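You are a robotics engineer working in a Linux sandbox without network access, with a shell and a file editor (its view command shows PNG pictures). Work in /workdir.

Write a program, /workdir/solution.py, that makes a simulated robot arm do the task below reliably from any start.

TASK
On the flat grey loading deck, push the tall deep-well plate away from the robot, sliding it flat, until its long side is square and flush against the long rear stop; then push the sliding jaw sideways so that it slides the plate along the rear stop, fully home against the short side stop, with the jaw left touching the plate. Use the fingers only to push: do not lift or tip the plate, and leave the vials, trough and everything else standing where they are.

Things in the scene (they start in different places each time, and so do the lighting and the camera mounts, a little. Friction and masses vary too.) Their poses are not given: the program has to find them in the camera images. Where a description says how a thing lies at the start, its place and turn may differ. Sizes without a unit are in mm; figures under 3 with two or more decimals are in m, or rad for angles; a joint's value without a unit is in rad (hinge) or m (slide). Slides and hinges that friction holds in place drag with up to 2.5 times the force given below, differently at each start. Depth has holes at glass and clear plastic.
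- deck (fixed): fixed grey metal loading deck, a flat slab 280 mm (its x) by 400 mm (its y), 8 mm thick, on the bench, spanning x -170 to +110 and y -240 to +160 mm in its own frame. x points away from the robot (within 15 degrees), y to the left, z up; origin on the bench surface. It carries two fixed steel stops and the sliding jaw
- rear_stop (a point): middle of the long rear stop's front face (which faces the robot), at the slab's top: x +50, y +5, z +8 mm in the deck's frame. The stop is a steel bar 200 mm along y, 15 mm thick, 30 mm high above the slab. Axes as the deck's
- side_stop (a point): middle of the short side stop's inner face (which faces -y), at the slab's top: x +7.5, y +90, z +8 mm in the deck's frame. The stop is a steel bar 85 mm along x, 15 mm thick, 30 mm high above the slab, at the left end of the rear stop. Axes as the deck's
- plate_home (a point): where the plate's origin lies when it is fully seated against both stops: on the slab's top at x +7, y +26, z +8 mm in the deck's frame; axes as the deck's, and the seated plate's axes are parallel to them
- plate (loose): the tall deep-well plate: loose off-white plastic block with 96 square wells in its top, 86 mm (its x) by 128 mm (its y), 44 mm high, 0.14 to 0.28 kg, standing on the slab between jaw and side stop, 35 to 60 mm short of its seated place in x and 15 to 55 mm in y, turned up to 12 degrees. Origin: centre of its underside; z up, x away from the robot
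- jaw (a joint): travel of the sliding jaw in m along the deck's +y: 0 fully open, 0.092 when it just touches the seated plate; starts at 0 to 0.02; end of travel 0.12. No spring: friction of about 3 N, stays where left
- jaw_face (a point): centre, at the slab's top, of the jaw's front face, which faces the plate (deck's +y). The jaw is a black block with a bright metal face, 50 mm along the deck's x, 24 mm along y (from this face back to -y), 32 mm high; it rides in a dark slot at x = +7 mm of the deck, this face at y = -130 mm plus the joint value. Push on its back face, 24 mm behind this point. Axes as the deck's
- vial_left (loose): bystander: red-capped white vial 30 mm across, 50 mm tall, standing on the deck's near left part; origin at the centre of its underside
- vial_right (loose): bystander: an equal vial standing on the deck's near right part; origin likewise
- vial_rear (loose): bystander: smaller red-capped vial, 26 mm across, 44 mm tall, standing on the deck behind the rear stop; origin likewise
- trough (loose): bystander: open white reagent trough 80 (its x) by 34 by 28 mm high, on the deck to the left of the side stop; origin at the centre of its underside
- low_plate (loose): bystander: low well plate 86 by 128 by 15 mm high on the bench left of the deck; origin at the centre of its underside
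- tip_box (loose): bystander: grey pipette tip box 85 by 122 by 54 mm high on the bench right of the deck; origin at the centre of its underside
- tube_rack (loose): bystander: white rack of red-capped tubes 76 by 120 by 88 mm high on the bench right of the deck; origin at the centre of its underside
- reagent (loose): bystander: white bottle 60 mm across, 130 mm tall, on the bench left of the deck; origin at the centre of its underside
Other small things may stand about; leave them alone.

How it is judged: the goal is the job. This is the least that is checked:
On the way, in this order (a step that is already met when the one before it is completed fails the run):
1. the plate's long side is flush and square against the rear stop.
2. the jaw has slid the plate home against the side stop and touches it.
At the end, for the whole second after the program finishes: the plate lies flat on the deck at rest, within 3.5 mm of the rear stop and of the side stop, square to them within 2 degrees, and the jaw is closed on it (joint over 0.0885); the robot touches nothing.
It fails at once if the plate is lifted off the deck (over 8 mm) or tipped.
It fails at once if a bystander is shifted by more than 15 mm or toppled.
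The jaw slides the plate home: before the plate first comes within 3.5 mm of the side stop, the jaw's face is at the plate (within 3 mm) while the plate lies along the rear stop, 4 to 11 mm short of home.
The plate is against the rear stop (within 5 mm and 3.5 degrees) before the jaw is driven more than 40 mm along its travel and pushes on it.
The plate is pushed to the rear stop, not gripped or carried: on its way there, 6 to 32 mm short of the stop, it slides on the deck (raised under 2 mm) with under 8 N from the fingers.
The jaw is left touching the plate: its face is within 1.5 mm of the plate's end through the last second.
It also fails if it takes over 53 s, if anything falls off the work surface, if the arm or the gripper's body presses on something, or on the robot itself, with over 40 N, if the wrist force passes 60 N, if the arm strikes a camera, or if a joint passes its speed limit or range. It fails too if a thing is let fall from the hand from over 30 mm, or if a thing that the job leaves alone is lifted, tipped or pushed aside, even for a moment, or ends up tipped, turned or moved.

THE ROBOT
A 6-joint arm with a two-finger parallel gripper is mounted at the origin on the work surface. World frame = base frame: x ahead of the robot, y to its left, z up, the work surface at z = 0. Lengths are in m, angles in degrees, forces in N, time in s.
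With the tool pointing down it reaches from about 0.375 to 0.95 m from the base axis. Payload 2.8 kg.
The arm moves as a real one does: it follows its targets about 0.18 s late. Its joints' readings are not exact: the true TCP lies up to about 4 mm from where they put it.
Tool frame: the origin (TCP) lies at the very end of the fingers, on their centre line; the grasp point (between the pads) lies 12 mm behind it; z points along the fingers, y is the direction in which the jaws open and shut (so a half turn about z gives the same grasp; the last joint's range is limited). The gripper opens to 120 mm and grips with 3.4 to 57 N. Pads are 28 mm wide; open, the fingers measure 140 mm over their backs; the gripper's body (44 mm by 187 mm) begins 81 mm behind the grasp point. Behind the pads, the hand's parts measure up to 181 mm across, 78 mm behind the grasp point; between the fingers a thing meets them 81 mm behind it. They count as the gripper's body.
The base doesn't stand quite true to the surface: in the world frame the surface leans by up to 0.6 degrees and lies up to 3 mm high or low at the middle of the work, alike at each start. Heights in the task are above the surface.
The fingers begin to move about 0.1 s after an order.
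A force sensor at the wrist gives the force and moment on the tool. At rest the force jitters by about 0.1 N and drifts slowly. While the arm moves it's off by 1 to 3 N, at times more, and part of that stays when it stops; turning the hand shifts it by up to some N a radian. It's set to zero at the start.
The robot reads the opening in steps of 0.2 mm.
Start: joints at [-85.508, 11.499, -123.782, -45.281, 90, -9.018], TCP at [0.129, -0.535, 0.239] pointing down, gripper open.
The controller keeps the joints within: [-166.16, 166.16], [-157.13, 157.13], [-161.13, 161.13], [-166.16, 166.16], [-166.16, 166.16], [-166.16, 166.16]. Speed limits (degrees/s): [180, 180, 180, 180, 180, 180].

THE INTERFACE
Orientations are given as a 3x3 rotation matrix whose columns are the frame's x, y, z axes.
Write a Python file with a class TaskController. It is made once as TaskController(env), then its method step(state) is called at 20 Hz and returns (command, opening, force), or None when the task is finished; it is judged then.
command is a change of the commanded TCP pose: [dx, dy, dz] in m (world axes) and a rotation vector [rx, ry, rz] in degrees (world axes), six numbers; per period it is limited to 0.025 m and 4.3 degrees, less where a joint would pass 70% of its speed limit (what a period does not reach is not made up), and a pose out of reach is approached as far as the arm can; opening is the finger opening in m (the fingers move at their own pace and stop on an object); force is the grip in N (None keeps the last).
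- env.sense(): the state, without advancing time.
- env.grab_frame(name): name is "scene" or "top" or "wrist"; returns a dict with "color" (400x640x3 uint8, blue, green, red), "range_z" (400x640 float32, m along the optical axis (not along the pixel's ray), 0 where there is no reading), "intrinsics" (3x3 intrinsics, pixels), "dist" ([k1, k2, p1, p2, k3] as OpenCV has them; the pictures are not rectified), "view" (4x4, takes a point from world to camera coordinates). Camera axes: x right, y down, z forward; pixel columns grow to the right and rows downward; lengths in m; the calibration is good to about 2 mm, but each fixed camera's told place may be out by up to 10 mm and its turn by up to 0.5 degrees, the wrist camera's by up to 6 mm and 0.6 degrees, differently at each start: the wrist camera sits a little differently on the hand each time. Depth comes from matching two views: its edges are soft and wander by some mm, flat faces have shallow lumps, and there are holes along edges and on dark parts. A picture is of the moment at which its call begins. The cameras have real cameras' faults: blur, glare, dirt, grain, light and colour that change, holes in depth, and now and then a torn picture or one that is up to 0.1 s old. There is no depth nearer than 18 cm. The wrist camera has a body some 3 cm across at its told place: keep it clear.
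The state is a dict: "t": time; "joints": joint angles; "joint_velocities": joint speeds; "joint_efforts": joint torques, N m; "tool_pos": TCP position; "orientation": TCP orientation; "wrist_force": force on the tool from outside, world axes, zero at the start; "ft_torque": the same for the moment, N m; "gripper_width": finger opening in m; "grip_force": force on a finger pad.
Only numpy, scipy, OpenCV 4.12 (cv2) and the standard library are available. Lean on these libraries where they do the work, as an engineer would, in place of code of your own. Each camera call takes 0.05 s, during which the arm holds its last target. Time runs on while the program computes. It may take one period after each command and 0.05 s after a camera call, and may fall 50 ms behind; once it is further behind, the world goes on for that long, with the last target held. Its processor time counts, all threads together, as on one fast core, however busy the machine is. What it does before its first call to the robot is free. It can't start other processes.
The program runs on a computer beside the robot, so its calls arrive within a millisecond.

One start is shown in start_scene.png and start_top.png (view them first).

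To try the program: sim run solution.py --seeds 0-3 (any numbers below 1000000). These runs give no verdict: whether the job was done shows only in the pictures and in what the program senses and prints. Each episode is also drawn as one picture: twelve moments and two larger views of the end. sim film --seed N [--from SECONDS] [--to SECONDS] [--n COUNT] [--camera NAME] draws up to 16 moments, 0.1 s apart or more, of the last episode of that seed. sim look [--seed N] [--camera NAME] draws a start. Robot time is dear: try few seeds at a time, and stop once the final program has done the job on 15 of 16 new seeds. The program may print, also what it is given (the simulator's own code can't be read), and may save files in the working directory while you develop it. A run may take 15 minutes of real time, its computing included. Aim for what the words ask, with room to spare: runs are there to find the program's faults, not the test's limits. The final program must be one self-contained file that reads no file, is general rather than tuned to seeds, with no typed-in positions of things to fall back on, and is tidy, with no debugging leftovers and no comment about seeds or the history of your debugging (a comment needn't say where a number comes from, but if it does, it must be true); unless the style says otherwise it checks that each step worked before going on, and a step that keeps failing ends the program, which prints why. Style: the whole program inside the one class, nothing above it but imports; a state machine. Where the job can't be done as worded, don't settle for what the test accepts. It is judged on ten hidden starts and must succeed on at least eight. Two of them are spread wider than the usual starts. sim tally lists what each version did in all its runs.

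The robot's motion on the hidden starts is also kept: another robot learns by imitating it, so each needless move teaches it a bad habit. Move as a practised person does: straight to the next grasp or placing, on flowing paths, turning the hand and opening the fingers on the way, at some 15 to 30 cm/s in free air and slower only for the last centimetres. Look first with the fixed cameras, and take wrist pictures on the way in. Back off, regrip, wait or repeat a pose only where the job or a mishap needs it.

View /workdir/start_scene.png

View /workdir/start_top.png

```bash
cd /workdir; ls -la; sim --help; nproc; python3 -c "import numpy,scipy,cv2;print(numpy.__version__,scipy.__version__,cv2.__version__)"
```

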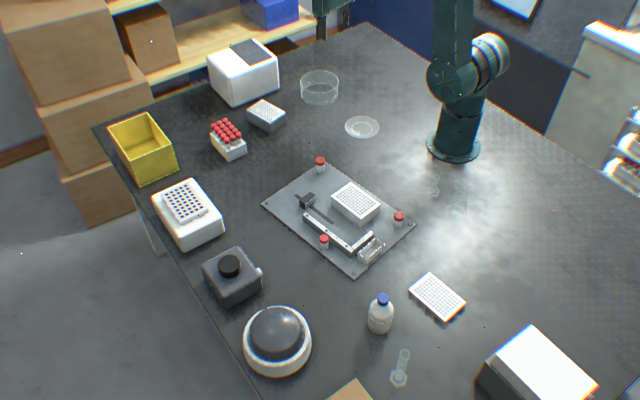

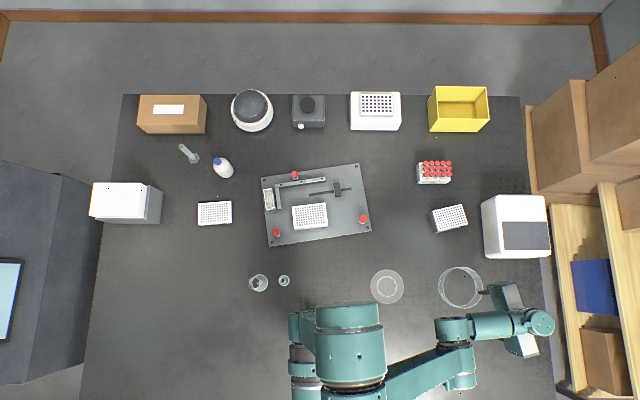

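```text
total 684
drwxr-xr-x  3 agent agent   4096 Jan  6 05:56 .
drwxr-xr-x 23 root  root    4096 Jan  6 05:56 ..
drwxr-xr-x  2 agent agent   4096 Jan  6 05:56 pics
-rw-r--r--  1 agent agent 328397 Jan  1  1970 start_scene.png
-rw-r--r--  1 agent agent 353482 Jan  1  1970 start_top.png
usage: sim [-h] {run,look,film,tally} ...

positional arguments:
  {run,look,film,tally}

options:
  -h, --help            show this help message and exit
4
2.3.5 1.16.1 4.12.0
```

```bash
cd /workdir; for c in run look film tally; do sim $c --help; done; ls pics; sim tally
```

```bash
cd /workdir; python3 -c "
import cv2
a=cv2.imread('start_top.png')[140:270,230:410];b=cv2.imread('start_scene.png')[145:285,245:425]
import numpy as np
cv2.imwrite('/tmp/z.png',np.vstack([cv2.resize(x,None,fx=5,fy=5,interpolation=cv2.INTER_CUBIC) for x in (a,b)]))"
```

View /tmp/z.png

```text
usage: sim run [-h] [--seeds SEEDS] [--film] program

positional arguments:
  program

options:
  -h, --help     show this help message and exit
  --seeds SEEDS
  --film
usage: sim look [-h] [--seed SEED] [--camera CAMERA]

options:
  -h, --help       show this help message and exit
  --seed SEED
  --camera CAMERA
usage: sim film [-h] [--seed SEED] [--from START] [--to STOP] [--n N]
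                [--camera CAMERA]

options:
  -h, --help       show this help message and exit
  --seed SEED
  --from START
  --to STOP
  --n N
  --camera CAMERA
usage: sim tally [-h] [program]

positional arguments:
  program

options:
  -h, --help  show this help message and exit
no runs yet
```

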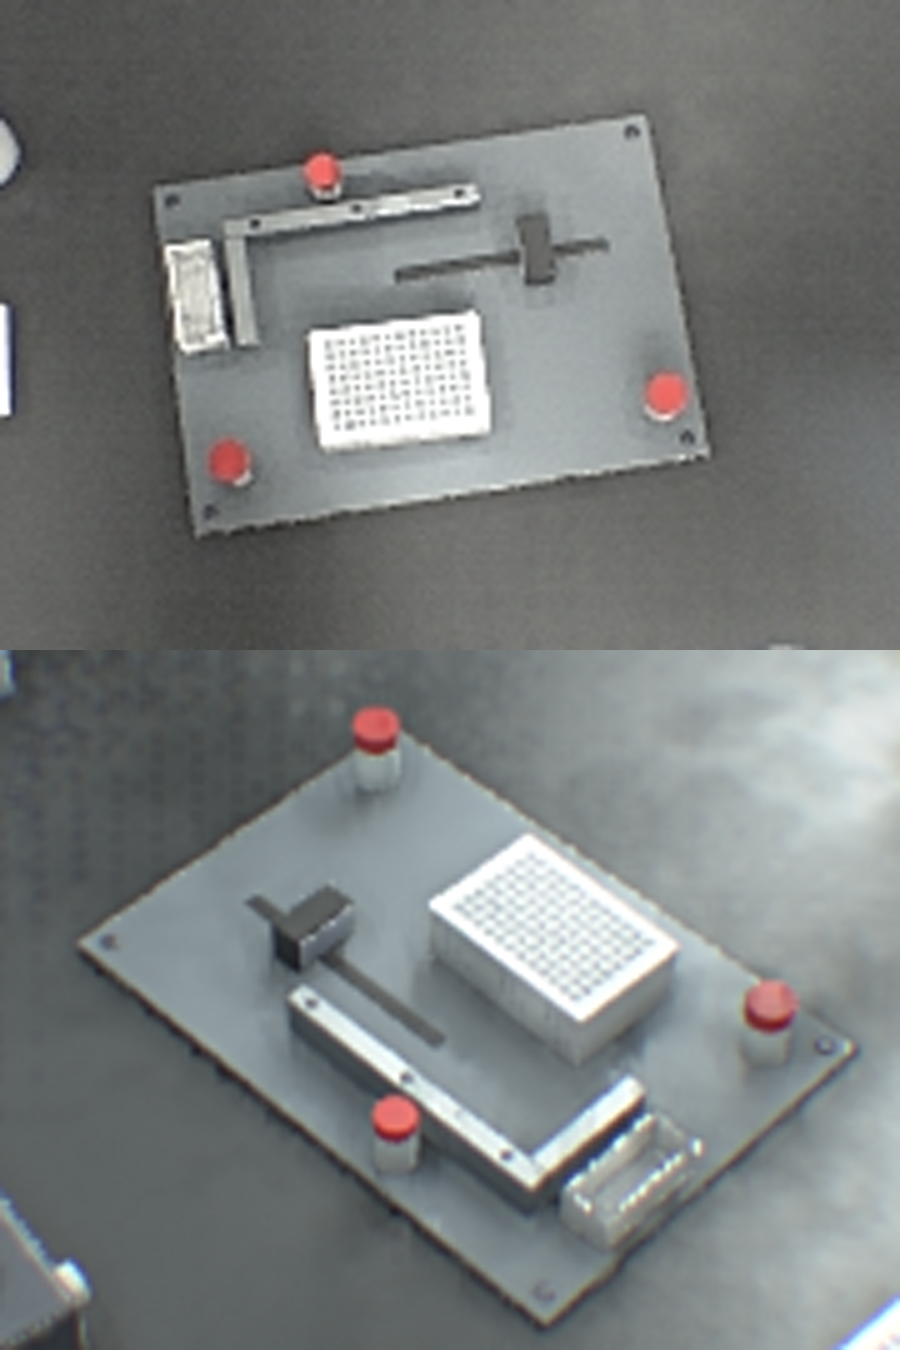

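```bash
cd /workdir; mkdir -p dev data; cat > dev/grab.py <<'E'
import numpy as np, pickle, time, os
class TaskController:
    def __init__(s, env):
        s.env=env
    def step(s, st):
        d={n:s.env.grab_frame(n) for n in ("top","scene","wrist")}
        d['state']=st
        k=len([f for f in os.listdir('/workdir/data') if f.startswith('g')])
        pickle.dump(d,open(f'/workdir/data/g{k}.pkl','wb'))
        np.set_printoptions(precision=4,suppress=True)
        if k==0:
            print(st)
            for n in ("top","scene","wrist"):
                print(n,d[n]['intrinsics'],d[n]['dist'],np.linalg.inv(d[n]['view']))
        return None
E
sim run dev/grab.py --seeds 0-5; ls data pics
```

```text
seed 0: ran (1.45 s)
  peaks (forces smoothed over 0.04 s; joint_speed as a share of its limit): {'wrist_N': 0.03, 'joint_speed': 0.0}
seed 1: ran (1.45 s)
  peaks (forces smoothed over 0.04 s; joint_speed as a share of its limit): {'wrist_N': 0.03, 'joint_speed': 0.0}
  printed:
    {'t': 0.0, 'joints': array([ -85.5102,   11.5037, -123.7956,  -45.0166,   89.9997,   -9.0178]), 'joint_velocities': array([-0.0556, -0.0212,  0.0486, -0.0585, -0.0166,  0.0224]), 'joint_efforts': array([  0.1268, -40.6325,  23.7334,  -3.8643,   0.0136,   0.0088]), 'tool_pos': array([ 0.1284, -0.5335,  0.2374]), 'orientation': array([[ 0.2336, -0.9723, -0.0004],
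           [-0.9723, -0.2336,  0.0049],
           [-0.0049, -0.0008, -1.    ]]), 'wrist_force': array([0., 0., 0.]), 'ft_torque': array([0.0082, 0.0055, 0.0031]), 'grip_force': 0.0, 'gripper_width': 0.119992}
    top [[359.5      0.     327.5389]
     [  0.     359.1111 200.    ]
     [  0.       0.       1.    ]] [-0.0546  0.0641  0.0003 -0.     -0.0207] [[-0.0356 -0.9747  0.2208  0.2164]
     [-0.9993  0.0372  0.0033 -0.033 ]
     [-0.0114 -0.2205 -0.9753  1.4091]
     [ 0.      0.      0.      1.    ]]
    scene [[504.7222   0.     320.1333]
     [  0.     504.2556 194.9667]
     [  0.       0.       1.    ]] [0. 0. 0. 0. 0.] [[-0.8057  0.4349 -0.4021  1.1438]
     [ 0.5922  0.6042 -0.5332  0.7989]
     [ 0.011  -0.6677 -0.7443  1.1694]
     [ 0.      0.      0.      1.    ]]
    wrist [[255.8889   0.     319.5   ]
     [  0.     269.5556 199.5   ]
     [  0.       0.       1.    ]] [0.0112 0.0008 0.     0.     0.    ] [[-0.9723 -0.2251 -0.0622  0.134 ]
     [-0.2335  0.9369  0.2603 -0.6093]
     [-0.0004  0.2676 -0.9635  0.3996]
     [ 0.      0.      0.      1.    ]]
seed 2: ran (1.45 s)
  peaks (forces smoothed over 0.04 s; joint_speed as a share of its limit): {'wrist_N': 0.03, 'joint_speed': 0.0}
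seed 3: ran (1.45 s)
  peaks (forces smoothed over 0.04 s; joint_speed as a share of its limit): {'wrist_N': 0.03, 'joint_speed': 0.0}
seed 4: ran (1.45 s)
  peaks (forces smoothed over 0.04 s; joint_speed as a share of its limit): {'wrist_N': 0.03, 'joint_speed': 0.0}
seed 5: ran (1.45 s)
  peaks (forces smoothed over 0.04 s; joint_speed as a share of its limit): {'wrist_N': 0.03, 'joint_speed': 0.0}
6 run
data:
g0.pkl
g1.pkl
g2.pkl
g3.pkl
g4.pkl
g5.pkl

pics:
```

```bash
cd /workdir; ls -la data pics; cat > dev/v.py <<'E'
import pickle,cv2,numpy as np
np.set_printoptions(precision=4,suppress=True)
rows=[]
for k in range(6):
    d=pickle.load(open(f'data/g{k}.pkl','rb'))
    rows.append(np.hstack([d[n]['color'] for n in ('top','scene','wrist')]))
    s=d['state'];T=np.eye(4);T[:3,:3]=s['orientation'];T[:3,3]=s['tool_pos']
    print(np.linalg.inv(T)@np.linalg.inv(d['wrist']['view']), np.linalg.inv(d['top']['view'])[:3,3], np.linalg.inv(d['scene']['view'])[:3,3])
cv2.imwrite('/tmp/a.png',np.vstack(rows[:3]));cv2.imwrite('/tmp/b.png',np.vstack(rows[3:]))
E
python3 dev/v.py
```

View /tmp/a.png

View /tmp/b.png

```text
data:
total 31544
drwxr-xr-x 2 agent agent    4096 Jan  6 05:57 .
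drwxr-xr-x 5 agent agent    4096 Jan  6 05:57 ..
-rw-r--r-- 1 agent agent 5378242 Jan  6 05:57 g0.pkl
-rw-r--r-- 1 agent agent 5378242 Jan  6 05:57 g1.pkl
-rw-r--r-- 1 agent agent 5378242 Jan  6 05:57 g2.pkl
-rw-r--r-- 1 agent agent 5378242 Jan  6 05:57 g3.pkl
-rw-r--r-- 1 agent agent 5378242 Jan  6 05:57 g4.pkl
-rw-r--r-- 1 agent agent 5378242 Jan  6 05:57 g5.pkl

pics:
total 8
drwxr-xr-x 2 agent agent 4096 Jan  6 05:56 .
drwxr-xr-x 5 agent agent 4096 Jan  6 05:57 ..
[[-0.     -0.9648 -0.2629  0.0742]
 [ 1.     -0.0001  0.0004  0.0121]
 [-0.0004 -0.2629  0.9648 -0.1625]
 [ 0.      0.      0.      1.    ]] [ 0.2164 -0.033   1.4091] [1.1438 0.7989 1.1694]
[[-0.0001 -0.9648 -0.2629  0.0742]
 [ 1.     -0.0002  0.0004  0.0121]
 [-0.0004 -0.2629  0.9648 -0.1625]
 [ 0.      0.      0.      1.    ]] [ 0.2388 -0.0451  1.3911] [1.1396 0.8191 1.2116]
[[-0.     -0.9648 -0.2629  0.0742]
 [ 1.     -0.0001  0.0004  0.0121]
 [-0.0004 -0.2629  0.9648 -0.1625]
 [ 0.      0.      0.      1.    ]] [ 0.2314 -0.018   1.4188] [1.1575 0.8285 1.1933]
[[-0.     -0.9648 -0.2629  0.0742]
 [ 1.     -0.0002  0.0004  0.0121]
 [-0.0004 -0.2629  0.9648 -0.1625]
 [ 0.      0.      0.      1.    ]] [ 0.244  -0.0345  1.4188] [1.158  0.814  1.1949]
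[[-0.     -0.9648 -0.2629  0.0742]
 [ 1.     -0.0002  0.0004  0.0121]
 [-0.0004 -0.2629  0.9648 -0.1625]
 [ 0.      0.      0.      1.    ]] [ 0.2183 -0.0467  1.4108] [1.1552 0.8379 1.198 ]
[[-0.0001 -0.9648 -0.263   0.0742]
 [ 1.     -0.0002  0.0004  0.0121]
 [-0.0004 -0.263   0.9648 -0.1625]
 [ 0.      0.      0.      1.    ]] [ 0.2284 -0.0225  1.3995] [1.1477 0.8095 1.1958]
```

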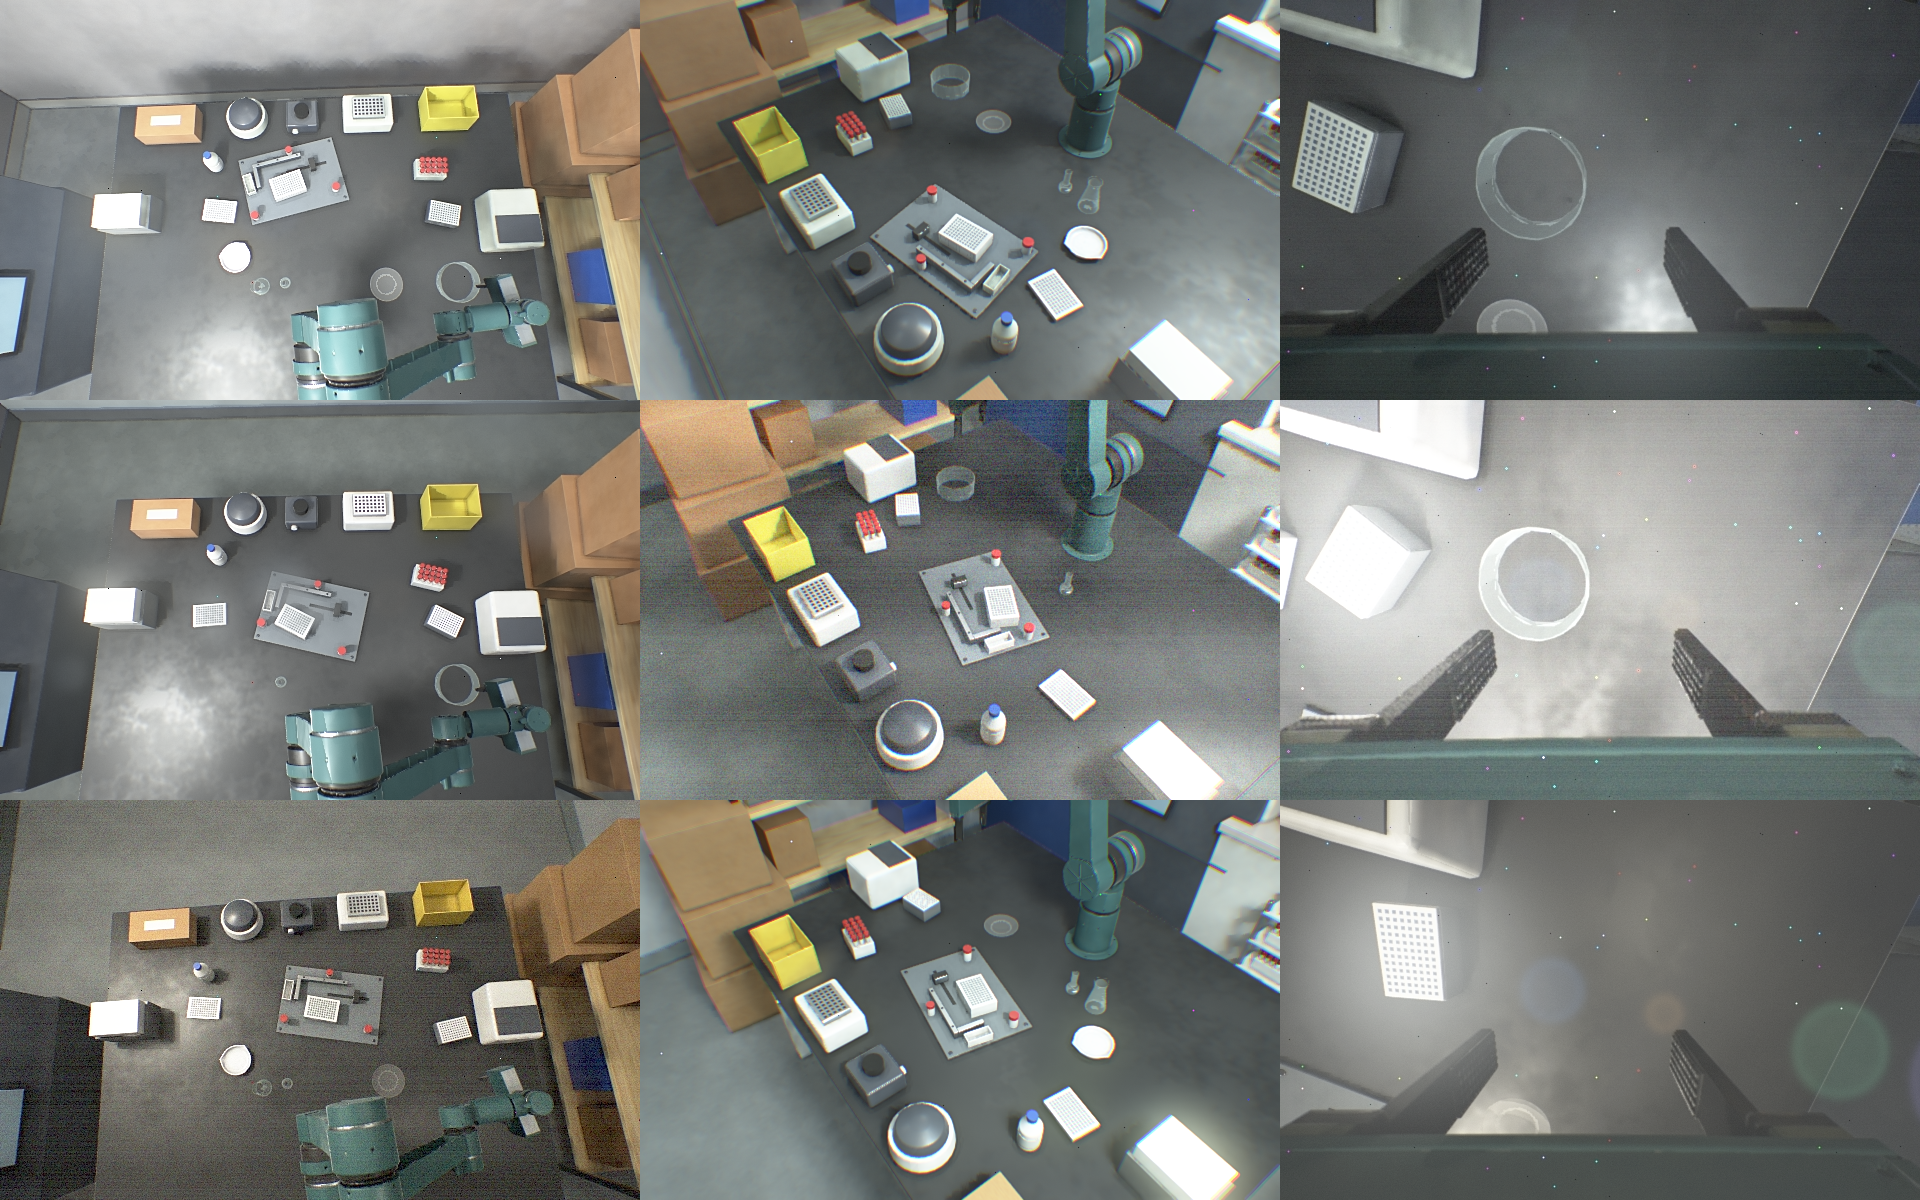

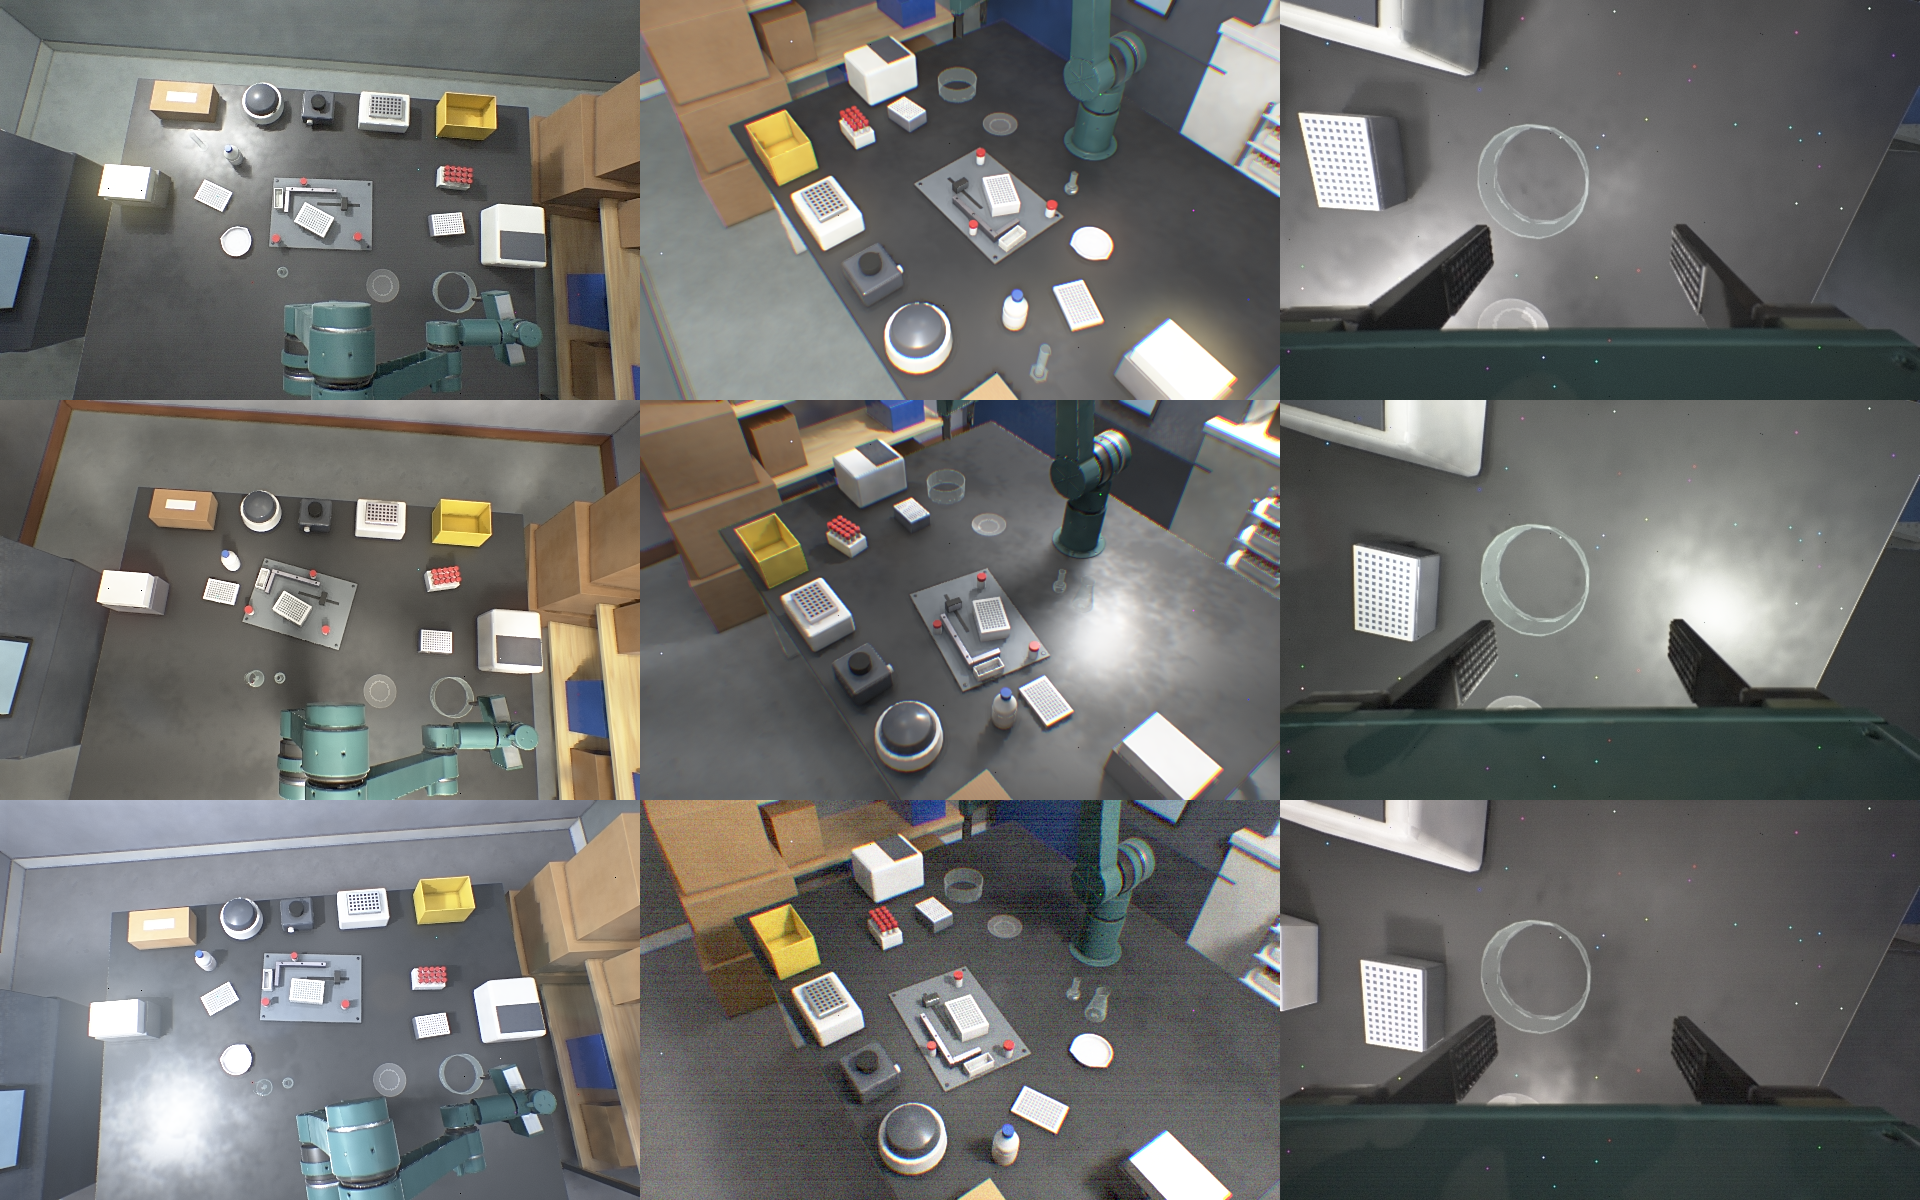

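```bash
cd /workdir; cat > dev/u.py <<'E'
import pickle,cv2,numpy as np
np.set_printoptions(precision=4,suppress=True)
def cloud(f):
    h,w=f['range_z'].shape
    uv=np.stack(np.meshgrid(np.arange(w),np.arange(h)),-1).astype(np.float32).reshape(-1,1,2)
    n=cv2.undistortPoints(uv,f['intrinsics'],np.array(f['dist'])).reshape(h,w,2)
    z=f['range_z'];P=np.dstack([n*z[...,None],z])
    T=np.linalg.inv(f['view']);return P@T[:3,:3].T+T[:3,3], z>0
def hcol(W,ok,lo=-.01,hi=.07):
    c=cv2.applyColorMap(np.clip((W[...,2]-lo)/(hi-lo)*255,0,255).astype(np.uint8),cv2.COLORMAP_TURBO);c[~ok]=0;return c
E
cat > dev/v.py <<'E'
from u import *
rows=[]
for k in range(6):
    d=pickle.load(open(f'data/g{k}.pkl','rb'));r=[]
    for n,(y,x) in (('top',(120,220)),('scene',(150,230))):
        W,ok=cloud(d[n]);c=hcol(W,ok)
        r+= [cv2.resize(i[y:y+160,x:x+190],None,fx=2.5,fy=2.5,interpolation=cv2.INTER_NEAREST) for i in (d[n]['color'],c)]
    rows.append(np.hstack(r))
cv2.imwrite('/tmp/a.png',np.vstack(rows[:3]));cv2.imwrite('/tmp/b.png',np.vstack(rows[3:]))
E
python3 dev/v.py
```

View /tmp/a.png

View /tmp/b.png

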